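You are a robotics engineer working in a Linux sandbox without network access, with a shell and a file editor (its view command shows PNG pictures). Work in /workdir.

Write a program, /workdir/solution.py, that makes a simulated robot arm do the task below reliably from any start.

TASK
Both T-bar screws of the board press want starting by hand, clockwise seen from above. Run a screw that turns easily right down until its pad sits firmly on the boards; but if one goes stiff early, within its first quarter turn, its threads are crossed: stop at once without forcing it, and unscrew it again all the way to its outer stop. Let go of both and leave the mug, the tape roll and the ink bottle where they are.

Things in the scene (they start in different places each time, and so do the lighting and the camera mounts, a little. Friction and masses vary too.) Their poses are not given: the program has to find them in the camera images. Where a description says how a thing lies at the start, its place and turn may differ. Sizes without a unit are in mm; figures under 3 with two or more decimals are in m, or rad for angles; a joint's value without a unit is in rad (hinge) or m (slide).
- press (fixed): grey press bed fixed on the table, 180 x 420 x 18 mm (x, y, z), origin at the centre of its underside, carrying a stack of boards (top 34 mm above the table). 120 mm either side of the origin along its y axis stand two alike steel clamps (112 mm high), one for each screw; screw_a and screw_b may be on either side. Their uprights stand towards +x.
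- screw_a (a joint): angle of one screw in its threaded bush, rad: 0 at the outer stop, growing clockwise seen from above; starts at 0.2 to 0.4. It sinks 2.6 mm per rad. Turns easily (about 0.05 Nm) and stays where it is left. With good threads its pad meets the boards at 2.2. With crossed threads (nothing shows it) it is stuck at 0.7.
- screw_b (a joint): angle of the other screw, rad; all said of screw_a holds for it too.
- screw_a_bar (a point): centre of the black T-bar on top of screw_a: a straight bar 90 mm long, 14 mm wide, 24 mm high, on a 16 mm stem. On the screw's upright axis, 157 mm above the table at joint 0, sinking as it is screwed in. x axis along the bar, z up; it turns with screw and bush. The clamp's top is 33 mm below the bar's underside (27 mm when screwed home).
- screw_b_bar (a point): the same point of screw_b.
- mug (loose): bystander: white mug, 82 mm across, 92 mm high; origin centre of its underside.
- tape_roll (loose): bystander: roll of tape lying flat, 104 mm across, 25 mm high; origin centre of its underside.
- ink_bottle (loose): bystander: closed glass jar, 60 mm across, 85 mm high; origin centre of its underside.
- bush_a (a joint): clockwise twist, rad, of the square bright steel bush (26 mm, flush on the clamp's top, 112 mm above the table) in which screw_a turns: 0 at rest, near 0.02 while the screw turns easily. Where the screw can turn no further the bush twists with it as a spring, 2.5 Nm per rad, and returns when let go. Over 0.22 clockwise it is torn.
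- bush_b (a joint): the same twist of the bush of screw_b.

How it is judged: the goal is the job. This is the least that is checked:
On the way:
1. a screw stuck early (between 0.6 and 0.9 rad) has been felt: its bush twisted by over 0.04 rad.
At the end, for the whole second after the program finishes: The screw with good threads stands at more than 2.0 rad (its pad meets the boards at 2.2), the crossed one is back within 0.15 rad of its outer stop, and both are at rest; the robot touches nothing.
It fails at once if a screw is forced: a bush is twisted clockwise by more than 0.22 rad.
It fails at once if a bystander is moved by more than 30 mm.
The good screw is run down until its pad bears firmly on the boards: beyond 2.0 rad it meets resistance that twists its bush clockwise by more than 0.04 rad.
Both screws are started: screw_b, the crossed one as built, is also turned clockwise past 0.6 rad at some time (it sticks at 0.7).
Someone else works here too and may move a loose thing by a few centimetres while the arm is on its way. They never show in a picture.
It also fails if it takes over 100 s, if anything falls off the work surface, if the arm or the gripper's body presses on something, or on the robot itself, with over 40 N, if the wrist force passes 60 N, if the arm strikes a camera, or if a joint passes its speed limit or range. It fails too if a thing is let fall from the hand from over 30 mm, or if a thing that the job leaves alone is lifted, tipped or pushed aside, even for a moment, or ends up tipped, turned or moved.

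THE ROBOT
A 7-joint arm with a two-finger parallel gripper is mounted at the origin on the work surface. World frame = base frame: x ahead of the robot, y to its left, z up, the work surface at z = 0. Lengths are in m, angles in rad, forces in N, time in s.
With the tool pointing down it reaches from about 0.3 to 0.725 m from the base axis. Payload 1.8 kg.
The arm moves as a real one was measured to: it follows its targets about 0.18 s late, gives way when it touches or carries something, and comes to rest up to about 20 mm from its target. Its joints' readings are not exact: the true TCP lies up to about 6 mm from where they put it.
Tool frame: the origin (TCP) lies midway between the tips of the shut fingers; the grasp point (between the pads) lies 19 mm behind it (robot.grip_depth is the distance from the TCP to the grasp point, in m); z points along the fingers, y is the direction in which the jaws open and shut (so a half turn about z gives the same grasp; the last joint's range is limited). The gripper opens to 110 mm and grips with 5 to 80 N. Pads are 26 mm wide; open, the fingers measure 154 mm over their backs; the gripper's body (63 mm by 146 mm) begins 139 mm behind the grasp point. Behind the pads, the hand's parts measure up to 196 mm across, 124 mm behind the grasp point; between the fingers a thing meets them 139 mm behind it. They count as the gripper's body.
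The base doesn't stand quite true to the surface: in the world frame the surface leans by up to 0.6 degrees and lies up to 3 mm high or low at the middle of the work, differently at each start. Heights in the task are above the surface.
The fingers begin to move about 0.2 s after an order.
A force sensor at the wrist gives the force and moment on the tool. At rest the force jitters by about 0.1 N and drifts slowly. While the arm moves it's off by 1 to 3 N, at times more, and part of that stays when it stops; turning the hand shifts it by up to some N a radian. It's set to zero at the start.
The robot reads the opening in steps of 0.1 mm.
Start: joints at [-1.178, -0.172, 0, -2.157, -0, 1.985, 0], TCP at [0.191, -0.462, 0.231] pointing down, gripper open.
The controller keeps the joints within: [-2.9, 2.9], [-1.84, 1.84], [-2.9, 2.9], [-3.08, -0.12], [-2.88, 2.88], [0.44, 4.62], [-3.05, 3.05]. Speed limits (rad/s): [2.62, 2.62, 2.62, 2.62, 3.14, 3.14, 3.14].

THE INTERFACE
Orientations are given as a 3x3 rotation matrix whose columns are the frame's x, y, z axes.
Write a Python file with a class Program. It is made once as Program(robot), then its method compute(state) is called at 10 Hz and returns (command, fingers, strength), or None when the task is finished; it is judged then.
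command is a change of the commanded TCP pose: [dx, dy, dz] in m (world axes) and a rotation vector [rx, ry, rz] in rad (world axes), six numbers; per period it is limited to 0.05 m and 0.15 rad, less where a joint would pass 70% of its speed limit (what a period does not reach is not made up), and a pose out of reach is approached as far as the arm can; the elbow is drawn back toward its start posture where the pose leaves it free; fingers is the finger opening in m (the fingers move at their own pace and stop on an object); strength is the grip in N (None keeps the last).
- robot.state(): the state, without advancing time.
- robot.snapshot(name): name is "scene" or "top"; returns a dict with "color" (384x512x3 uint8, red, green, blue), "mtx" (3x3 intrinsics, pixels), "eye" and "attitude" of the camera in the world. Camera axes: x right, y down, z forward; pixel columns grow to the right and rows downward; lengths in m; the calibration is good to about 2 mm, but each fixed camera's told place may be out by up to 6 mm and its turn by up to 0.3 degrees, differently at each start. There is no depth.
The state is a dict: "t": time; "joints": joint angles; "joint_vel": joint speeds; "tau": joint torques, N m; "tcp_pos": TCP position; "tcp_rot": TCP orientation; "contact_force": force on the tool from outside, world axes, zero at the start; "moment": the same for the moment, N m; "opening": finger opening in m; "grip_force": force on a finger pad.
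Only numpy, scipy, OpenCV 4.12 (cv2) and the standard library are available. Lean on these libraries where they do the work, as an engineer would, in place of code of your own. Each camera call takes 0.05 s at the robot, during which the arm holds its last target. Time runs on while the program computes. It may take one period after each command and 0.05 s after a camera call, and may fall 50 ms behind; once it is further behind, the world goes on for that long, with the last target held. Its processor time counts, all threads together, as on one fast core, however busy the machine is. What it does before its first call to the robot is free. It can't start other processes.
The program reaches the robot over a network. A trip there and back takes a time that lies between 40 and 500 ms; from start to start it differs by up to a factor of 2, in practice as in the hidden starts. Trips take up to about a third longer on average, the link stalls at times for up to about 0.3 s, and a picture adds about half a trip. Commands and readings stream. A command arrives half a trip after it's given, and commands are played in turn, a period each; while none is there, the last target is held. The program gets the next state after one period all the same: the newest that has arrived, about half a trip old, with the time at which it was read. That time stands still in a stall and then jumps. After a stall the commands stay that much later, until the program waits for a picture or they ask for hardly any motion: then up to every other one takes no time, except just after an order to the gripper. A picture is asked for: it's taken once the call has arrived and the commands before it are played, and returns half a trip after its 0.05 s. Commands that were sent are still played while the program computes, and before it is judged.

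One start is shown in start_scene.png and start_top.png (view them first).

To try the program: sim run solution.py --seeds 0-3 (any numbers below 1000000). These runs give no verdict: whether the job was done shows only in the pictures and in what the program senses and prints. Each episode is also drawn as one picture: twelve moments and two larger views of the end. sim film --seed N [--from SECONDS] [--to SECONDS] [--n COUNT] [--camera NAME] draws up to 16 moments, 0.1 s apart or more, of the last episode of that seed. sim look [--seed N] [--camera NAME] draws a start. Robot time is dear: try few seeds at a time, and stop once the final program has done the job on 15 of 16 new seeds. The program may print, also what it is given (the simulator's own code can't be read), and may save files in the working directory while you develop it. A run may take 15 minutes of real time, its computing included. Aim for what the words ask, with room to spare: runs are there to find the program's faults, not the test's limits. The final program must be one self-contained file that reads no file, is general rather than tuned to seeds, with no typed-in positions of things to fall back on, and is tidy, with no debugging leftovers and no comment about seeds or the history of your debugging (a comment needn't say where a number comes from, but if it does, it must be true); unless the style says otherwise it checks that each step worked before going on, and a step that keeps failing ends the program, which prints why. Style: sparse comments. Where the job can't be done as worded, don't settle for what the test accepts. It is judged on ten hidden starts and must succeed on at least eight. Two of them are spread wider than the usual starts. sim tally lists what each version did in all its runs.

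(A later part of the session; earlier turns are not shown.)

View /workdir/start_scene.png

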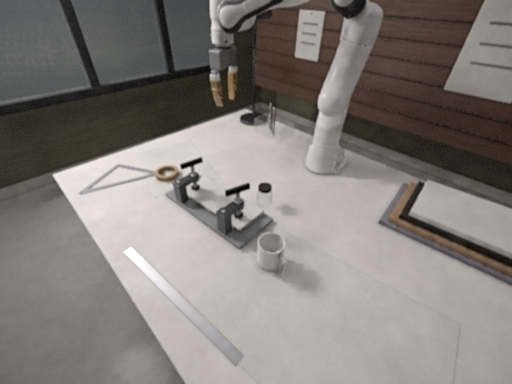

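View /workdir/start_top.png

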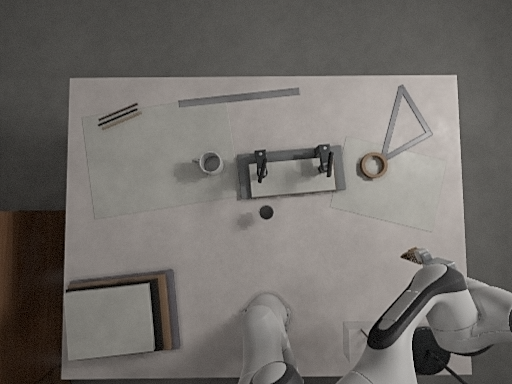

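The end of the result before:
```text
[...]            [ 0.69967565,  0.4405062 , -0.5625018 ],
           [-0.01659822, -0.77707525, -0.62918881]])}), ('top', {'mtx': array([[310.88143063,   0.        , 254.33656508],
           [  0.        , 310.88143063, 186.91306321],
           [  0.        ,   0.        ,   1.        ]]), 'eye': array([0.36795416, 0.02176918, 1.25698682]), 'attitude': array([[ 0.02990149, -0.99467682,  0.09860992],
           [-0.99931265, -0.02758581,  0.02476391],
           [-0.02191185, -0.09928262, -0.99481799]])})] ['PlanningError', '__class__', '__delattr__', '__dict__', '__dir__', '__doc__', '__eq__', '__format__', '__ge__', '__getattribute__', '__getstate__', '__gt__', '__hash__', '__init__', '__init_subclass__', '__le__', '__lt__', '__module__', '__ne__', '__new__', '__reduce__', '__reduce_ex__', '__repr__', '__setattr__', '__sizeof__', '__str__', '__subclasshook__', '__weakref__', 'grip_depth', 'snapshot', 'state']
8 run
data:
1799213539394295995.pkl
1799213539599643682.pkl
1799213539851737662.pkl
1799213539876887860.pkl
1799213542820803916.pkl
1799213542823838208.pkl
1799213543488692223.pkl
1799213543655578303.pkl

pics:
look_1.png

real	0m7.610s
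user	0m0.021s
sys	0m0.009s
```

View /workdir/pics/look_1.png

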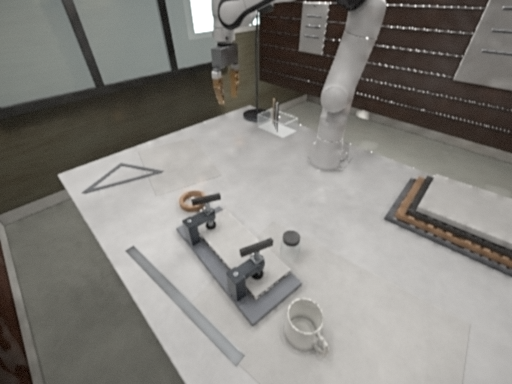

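```bash
cd /workdir; cat > v.py <<'E'
import pickle,glob,cv2,numpy as np
fs=sorted(glob.glob('data/*.pkl'))
def proj(c,p):
    q=(np.array(p)-c['eye'])@c['attitude']; q=c['mtx']@q; return q[:2]/q[2]
for n,(w,h,z) in (('top',(200,125,4)),('scene',(220,180,3.6))):
    T=[]
    for f in fs:
        d=pickle.load(open(f,'rb')); c=d[n][0]
        u,v=proj(c,[.56,0,.08]).astype(int)
        im=c['color'][v-h//2:v+h//2,u-w//2:u+w//2,::-1]
        T.append(cv2.resize(im,None,fx=z,fy=z,interpolation=cv2.INTER_CUBIC))
        print(np.std(d[n][0]['color'].astype(float)-d[n][1]['color']))
    for k in range(2):
        cv2.imwrite(f'{n}{k}.png',np.vstack([np.hstack(T[4*k:4*k+2]),np.hstack(T[4*k+2:4*k+4])]))
E
python3 v.py
```

View /workdir/top0.png

View /workdir/scene0.png

View /workdir/top1.png

View /workdir/scene1.png

```text
3.60690409095919
3.398708030202948
3.3565190427105014
3.3653904034698443
2.9797556863754515
3.0982790150858954
4.222243593564928
3.029180378545468
2.235087487463881
2.402253386007207
2.5953474265254166
2.2987683389026365
2.7268072559673895
2.3285185618896143
2.4515073251045236
2.487346876603925
```

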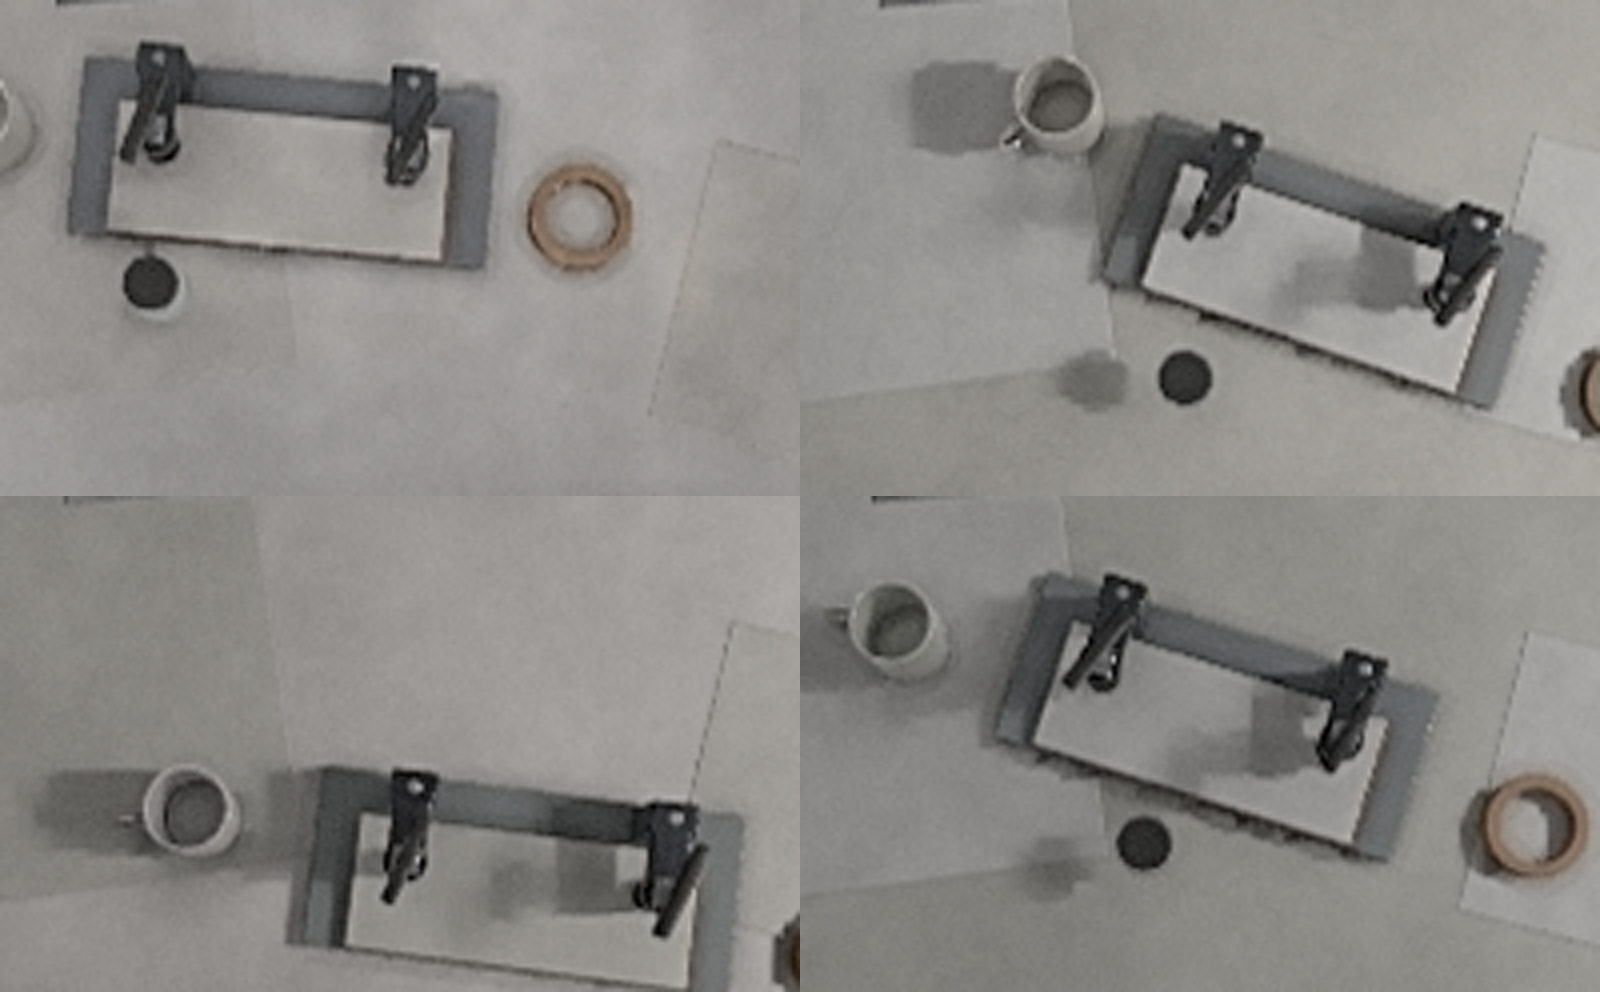

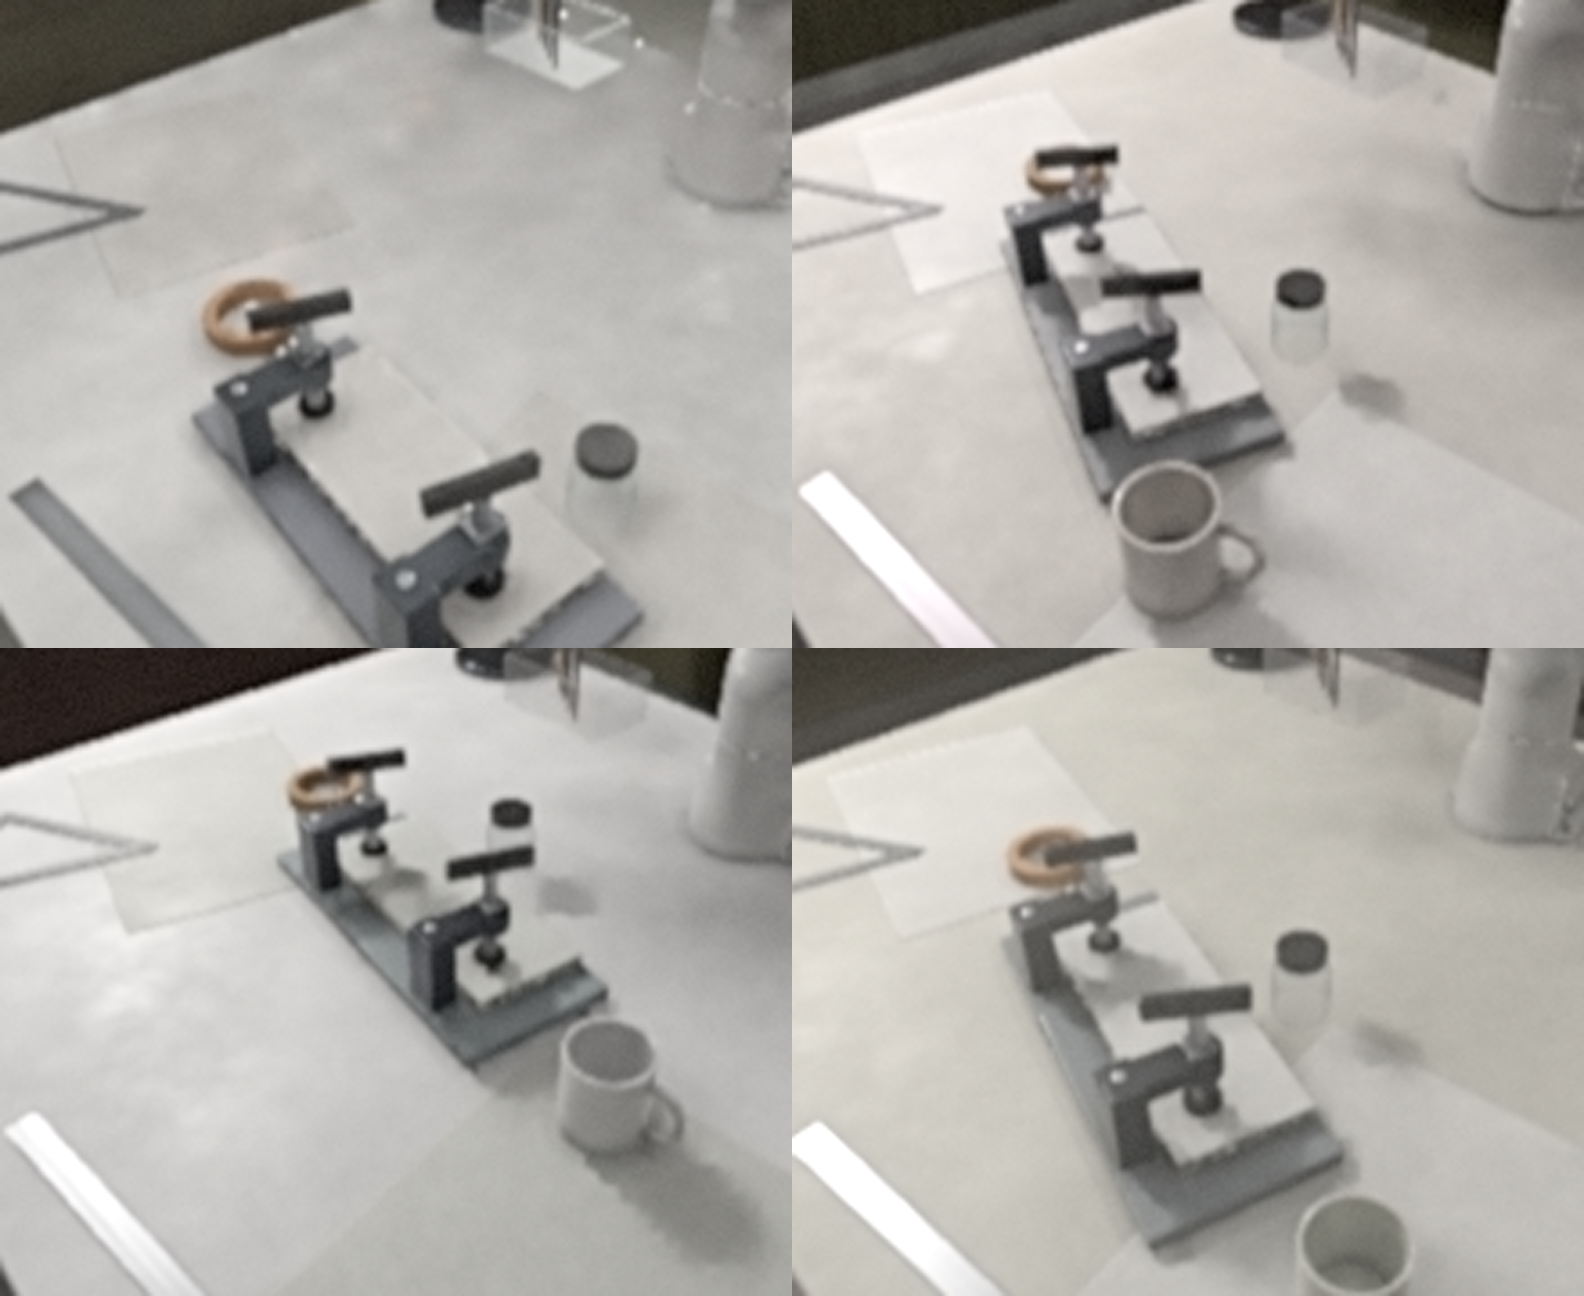

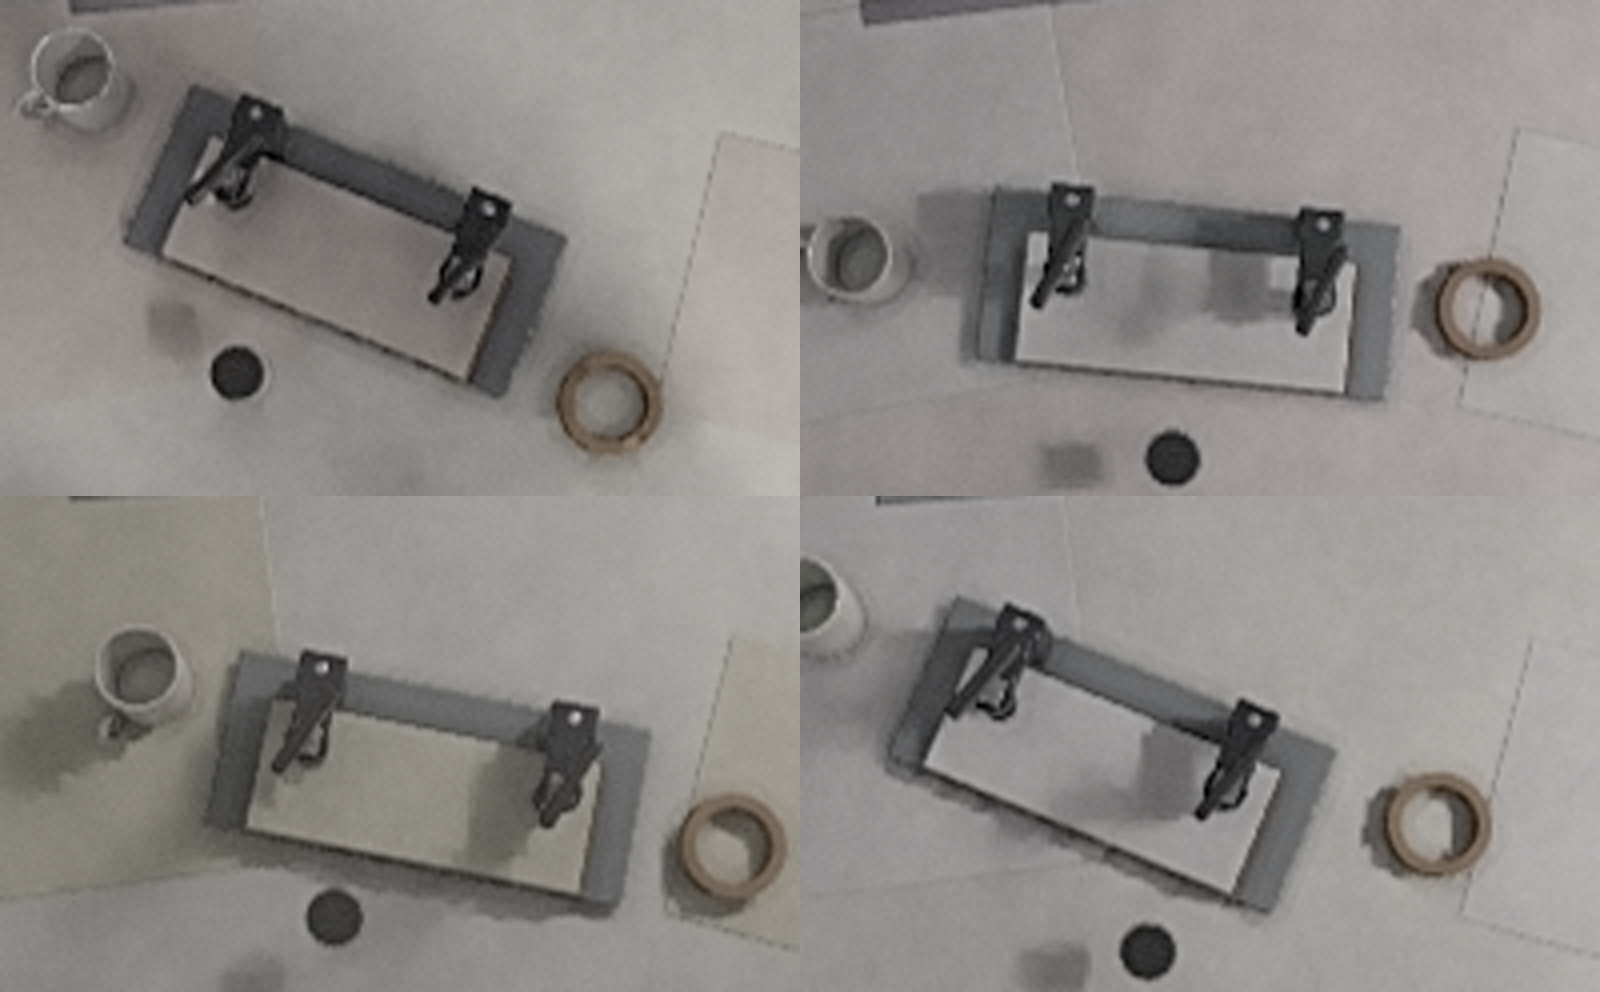

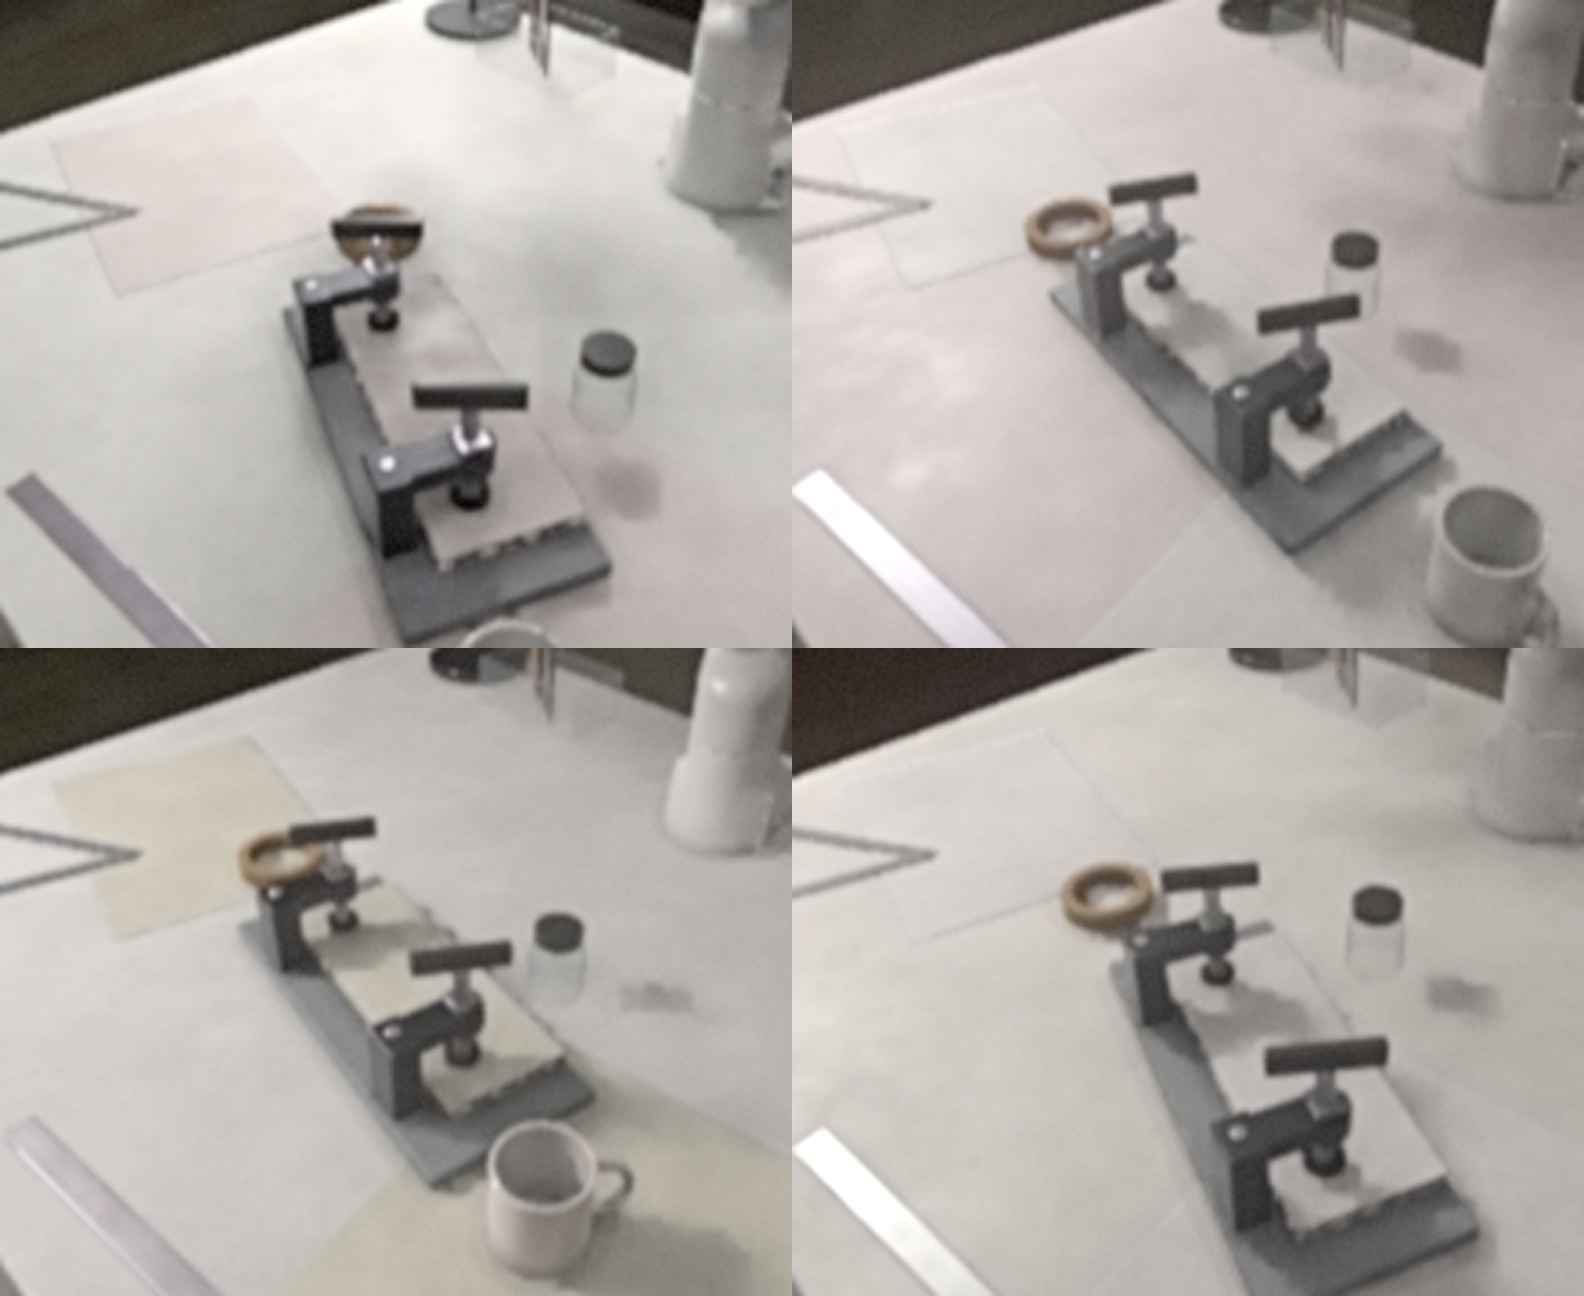

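```bash
cd /workdir; cat > vis.py <<'E'
import numpy as np, cv2
from scipy.optimize import least_squares
G=dict(bx0=-.087,bx1=.045,by=.168,ux0=.05,ux1=.085,uy=.02,ay=.014,az=.09,boss=.019,pad=.017,pz0=.04,pz1=.05,sx=0.)
def rot2(a):
    return np.array([[np.cos(a),-np.sin(a)],[np.sin(a),np.cos(a)]])
def rect(x0,x1,h): return np.array([[x0,-h],[x1,-h],[x1,h],[x0,h]])
def disc(r):
    a=np.arange(12)*np.pi/6
    return r*np.c_[np.cos(a),np.sin(a)]
def project(c,p):
    q=(p-c['eye'])@c['attitude']@c['mtx'].T
    return q[...,:2]/q[...,2:]
def parts(angles,g=G):
    out=[(rect(-.09,.09,.21),0,.018,1,2),(rect(g['bx0'],g['bx1'],g['by']),.018,.034,3,4)]
    for y,a in zip((-.12,.12),angles):
        s=.0026*a; o=[g['sx'],y]
        out+=[(disc(g['pad'])+o,g['pz0']-s,g['pz1']-s,7,7),(disc(.008)+o,g['pz1']-s,g['az'],8,8),
          (rect(g['ux0'],g['ux1'],g['uy'])+o,.018,.112,5,6),(rect(0,g['ux0'],g['ay'])+o,g['az'],.112,5,6),(disc(g['boss'])+o,g['az'],.112,5,6),
          (rect(-.013,.013,.013)+o,.112,.112,8,8),(disc(.008)+o,.112,.145-s,8,8),(rect(-.045,.045,.007)@rot2(a)+o,.145-s,.169-s,9,10)]
    return out
SS=4
def render(c,box,pose,angles,g=G,dz=0):
    x0,y0,w,h=box
    lab=np.zeros((h*SS,w*SS),np.uint8)
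    for poly,z0,z1,ls,lt in parts(angles,g):
        xy=poly@rot2(pose[2]).T+pose[:2]; n=len(xy)
        uv=project(c,np.c_[np.r_[xy,xy],np.repeat([z0+dz,z1+dz],n)])
        uv=np.round(((uv-[x0,y0]+.5)*SS-.5)*16).astype(np.int32)
        cv2.fillConvexPoly(lab,cv2.convexHull(uv),ls,shift=4)
        cv2.fillConvexPoly(lab,uv[n:],lt,shift=4)
    return lab
def shrink(im): return cv2.GaussianBlur(cv2.resize(im,None,fx=1/SS,fy=1/SS,interpolation=cv2.INTER_AREA),(0,0),.8)
def grey(c): return np.log(cv2.cvtColor(c['color'],cv2.COLOR_RGB2GRAY).astype(np.float32)+20)
def coarse(c):
    cell=.005
    xs=np.arange(.05,1.0,cell); ys=np.arange(-.65,.65,cell)
    P=np.stack(np.meshgrid(xs,ys,[.03]),-1)[:,:,0]
    uv=project(c,P).astype(np.float32)
    plan=cv2.remap(grey(c),uv[...,0],uv[...,1],cv2.INTER_LINEAR,borderMode=cv2.BORDER_REPLICATE)
    n=50; res=[]
    for yaw in np.radians(np.arange(-180,180,4)):
        t=np.ones((2*n+1,)*2,np.float32); m=np.zeros_like(t)
        def fill(im,poly,v): cv2.fillConvexPoly(im,np.round((poly@rot2(yaw).T/cell+n)*16).astype(np.int32),v,shift=4)
        fill(m,rect(-.11,.11,.23),1)
        fill(t,rect(-.09,.09,.21),.45); fill(t,rect(G['bx0'],G['bx1'],G['by']),1)
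        for y in(-.12,.12): fill(t,rect(-.02,.095,.02)+[0,y],0)
        r=np.nan_to_num(cv2.matchTemplate(plan,t,cv2.TM_CCOEFF_NORMED,mask=m),posinf=0)
        _,v,_,(i,j)=cv2.minMaxLoc(r)
        res.append((v,xs[i+n],ys[j+n],yaw))
    res.sort(reverse=True)
    return res
class View:
    def __init__(s,c,pose):
        s.c=c
        xy=rect(-.11,.11,.23)@rot2(pose[2]).T+pose[:2]
        uv=project(c,np.c_[np.r_[xy,xy],np.repeat([0,.19],4)])
        lo=np.maximum(uv.min(0).astype(int),0); hi=np.minimum(uv.max(0).astype(int),[512,384])
        s.box=(*lo,*(hi-lo)); s.im=cv2.GaussianBlur(cv2.cvtColor(c['color'],cv2.COLOR_RGB2GRAY).astype(np.float32),(0,0),.5)[lo[1]:hi[1],lo[0]:hi[0]]
    def shade(s,pose,angles,g=G):
        lab=render(s.c,s.box,pose,angles,g)
        s.mask=cv2.dilate((lab[::SS,::SS]>0).astype(np.uint8),np.ones((9,9)))>0
        A=np.stack([shrink((lab==k).astype(np.float32))[s.mask] for k in range(11)],1)
        b=s.im[s.mask]
        s.lut=np.linalg.solve(A.T@A+np.eye(11)*.5,A.T@b+.5*b.mean()).astype(np.float32)
        s.sc=s.lut[0]
    def model(s,pose,angles,g=G): return shrink(s.lut[render(s.c,s.box,pose,angles,g)])
    def res(s,pose,angles,g=G): return ((s.model(pose,angles,g)-s.im)[s.mask]/s.sc).astype(float)
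def lsq(f,x0,step,n=8):
    step=np.array(step)
    def jac(x): return np.stack([(f(x+d)-f(x-d))/(2*d.sum()) for d in np.diag(step)],1)
    return least_squares(f,x0,jac,x_scale=step*5,loss='soft_l1',f_scale=.08,max_nfev=n,ftol=1e-4)
def fit(c,x,g=G):
    v=View(c,x[:3])
    for k in (3,1):
        v.shade(x[:3],x[3:],g)
        r=lsq(lambda x:v.res(x[:3],x[3:],g),x,np.array([.001,.001,.006,.03,.03])*k); x=r.x
    return v,x,1-np.var(r.fun)/np.var(v.im[v.mask]/v.sc)
if __name__=='__main__':
    import glob,pickle,time
    np.set_printoptions(precision=4,suppress=True)
    V=[]
    for f in sorted(glob.glob('data/*.pkl')):
        d=pickle.load(open(f,'rb')); t=time.time()
        r=coarse(d['top'][0]); print(np.array(r[0]),time.time()-t)
        x=np.r_[r[0][1:],.3,.3]
        for n in('top','scene'):
            v,x,q=fit(d[n][0],x); print('  ',n,x,q,time.time()-t); V.append([v,x])
    keys=[k for k in G]; g=dict(G)
    for it in range(4):
        r=lsq(lambda p:np.concatenate([v.res(x[:3],x[3:],dict(zip(keys,p))) for v,x in V]),np.array([g[k] for k in keys]),[.001]*len(keys),4)
        g=dict(zip(keys,r.x)); print({k:round(float(v),4) for k,v in g.items()})
        for e in V: e[0],e[1],q=fit(e[0].c,e[1],g)
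    for v,x in V: print(x)
    T=[cv2.resize(np.hstack([v.im,v.model(x[:3],x[3:],g)]),(1200,400 if i%2==0 else 560),interpolation=cv2.INTER_CUBIC) for i,(v,x) in enumerate(V[:4])]
    cv2.imwrite('fit.png',np.vstack(T))
E
OMP_NUM_THREADS=1 python3 vis.py
```

View /workdir/fit.png

```text
[ 0.7371  0.655   0.12   -0.0698] 0.4881727695465088
   top [ 0.6542  0.1171 -0.0711  0.3407  0.2431] 0.8475995779998583 0.5788097381591797
   scene [ 0.6659  0.1142 -0.0703  0.3179  0.1918] 0.7687080099860203 0.7386643886566162
[ 0.6526  0.56   -0.12   -0.3491] 0.47454237937927246
   top [ 0.5597 -0.1185 -0.32    0.2791  0.3081] 0.6962144622724684 0.563554048538208
   scene [ 0.5613 -0.1129 -0.3268  0.3325  0.3141] 0.6883202097634613 0.6679158210754395
[ 0.6739  0.43   -0.12   -0.1396] 0.4715688228607178
   top [ 0.4348 -0.1161 -0.1249  0.3196  0.169 ] 0.6689130332466148 0.5928161144256592
   scene [ 0.4326 -0.1128 -0.1227  0.0569  0.1409] 0.6935243665132298 0.7334623336791992
[ 0.6247  0.6    -0.01   -0.2793] 0.47337818145751953
   top [ 0.5988 -0.0128 -0.3026  0.2443  0.3003] 0.7009843402437437 0.6082754135131836
   scene [ 0.5986 -0.0155 -0.2923  0.2964  0.3672] 0.695044999917821 0.7270312309265137
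[ 0.767   0.58    0.06   -0.4189] 0.48619699478149414
   top [ 0.5783  0.0582 -0.3998  0.3708  0.3831] 0.8318064594932665 0.6078922748565674
   scene [ 0.5825  0.0558 -0.3903  0.4834  0.3207] 0.7226421744010848 0.7262825965881348
[ 0.7046  0.525   0.02   -0.1396] 0.4777541160583496
   top [ 0.5268  0.0175 -0.1236  0.3529  0.3222] 0.6808793451710979 0.5980808734893799
   scene [ 0.5258  0.0143 -0.1233  0.3011  0.3459] 0.7251335241630199 0.6907660961151123
[ 0.6063  0.54   -0.02   -0.2094] 0.4718780517578125
   top [ 0.5385 -0.0214 -0.1839  0.3797  0.3567] 0.5813214422703396 0.573103666305542
   scene [ 0.5416 -0.0228 -0.1667  0.3397  0.4545] 0.6338299040663036 0.6848030090332031
[ 0.6448  0.565   0.095  -0.3491] 0.48488378524780273
   top [ 0.5624  0.0942 -0.3688  0.2609  0.3286] 0.7154191609094809 0.591829776763916
   scene [ 0.5601  0.0964 -0.3689  0.2761  0.2947] 0.6935935983012548 0.7098908424377441
{'bx0': -0.0861, 'bx1': 0.045, 'by': 0.1655, 'ux0': 0.0524, 'ux1': 0.08, 'uy': 0.0207, 'ay': 0.0148, 'az': 0.0853, 'boss': 0.0187, 'pad': 0.017, 'pz0': 0.0384, 'pz1': 0.0501, 'sx': 0.0015}
{'bx0': -0.0853, 'bx1': 0.045, 'by': 0.1649, 'ux0': 0.0523, 'ux1': 0.0792, 'uy': 0.0204, 'ay': 0.0151, 'az': 0.0862, 'boss': 0.0188, 'pad': 0.0172, 'pz0': 0.039, 'pz1': 0.0506, 'sx': 0.0023}
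{'bx0': -0.0853, 'bx1': 0.045, 'by': 0.1649, 'ux0': 0.0523, 'ux1': 0.0792, 'uy': 0.0204, 'ay': 0.0151, 'az': 0.0862, 'boss': 0.0188, 'pad': 0.0172, 'pz0': 0.039, 'pz1': 0.0506, 'sx': 0.0023}
{'bx0': -0.0853, 'bx1': 0.045, 'by': 0.1649, 'ux0': 0.0523, 'ux1': 0.0792, 'uy': 0.0204, 'ay': 0.0151, 'az': 0.0862, 'boss': 0.0188, 'pad': 0.0172, 'pz0': 0.039, 'pz1': 0.0506, 'sx': 0.0023}
[ 0.6538  0.1171 -0.0718  0.3484  0.1953]
[ 0.6674  0.118  -0.0742  0.1738  0.2395]
[ 0.5592 -0.1187 -0.3187  0.3027  0.3066]
[ 0.5616 -0.1112 -0.3249  0.3427  0.3909]
[ 0.4352 -0.1162 -0.1259  0.2821  0.1496]
[ 0.4317 -0.1127 -0.1252  0.0534  0.1401]
[ 0.5985 -0.0132 -0.3016  0.2378  0.3006]
[ 0.5967 -0.0158 -0.295   0.3045  0.3695]
[ 0.5782  0.0581 -0.4002  0.3529  0.3539]
[ 0.5826  0.0573 -0.3921  0.5554  0.3111]
[ 0.5269  0.0165 -0.1241  0.3528  0.3144]
[ 0.5247  0.0143 -0.1245  0.3075  0.3427]
[ 0.538  -0.0222 -0.1833  0.3736  0.3651]
[ 0.5416 -0.0227 -0.1664  0.3574  0.4426]
[ 0.5617  0.0927 -0.366   0.281   0.3339]
[ 0.5589  0.0969 -0.3719  0.3032  0.2886]
[ WARN:0@14.975] global loadsave.cpp:1063 imwrite_ Unsupported depth image for selected encoder is fallbacked to CV_8U.
```

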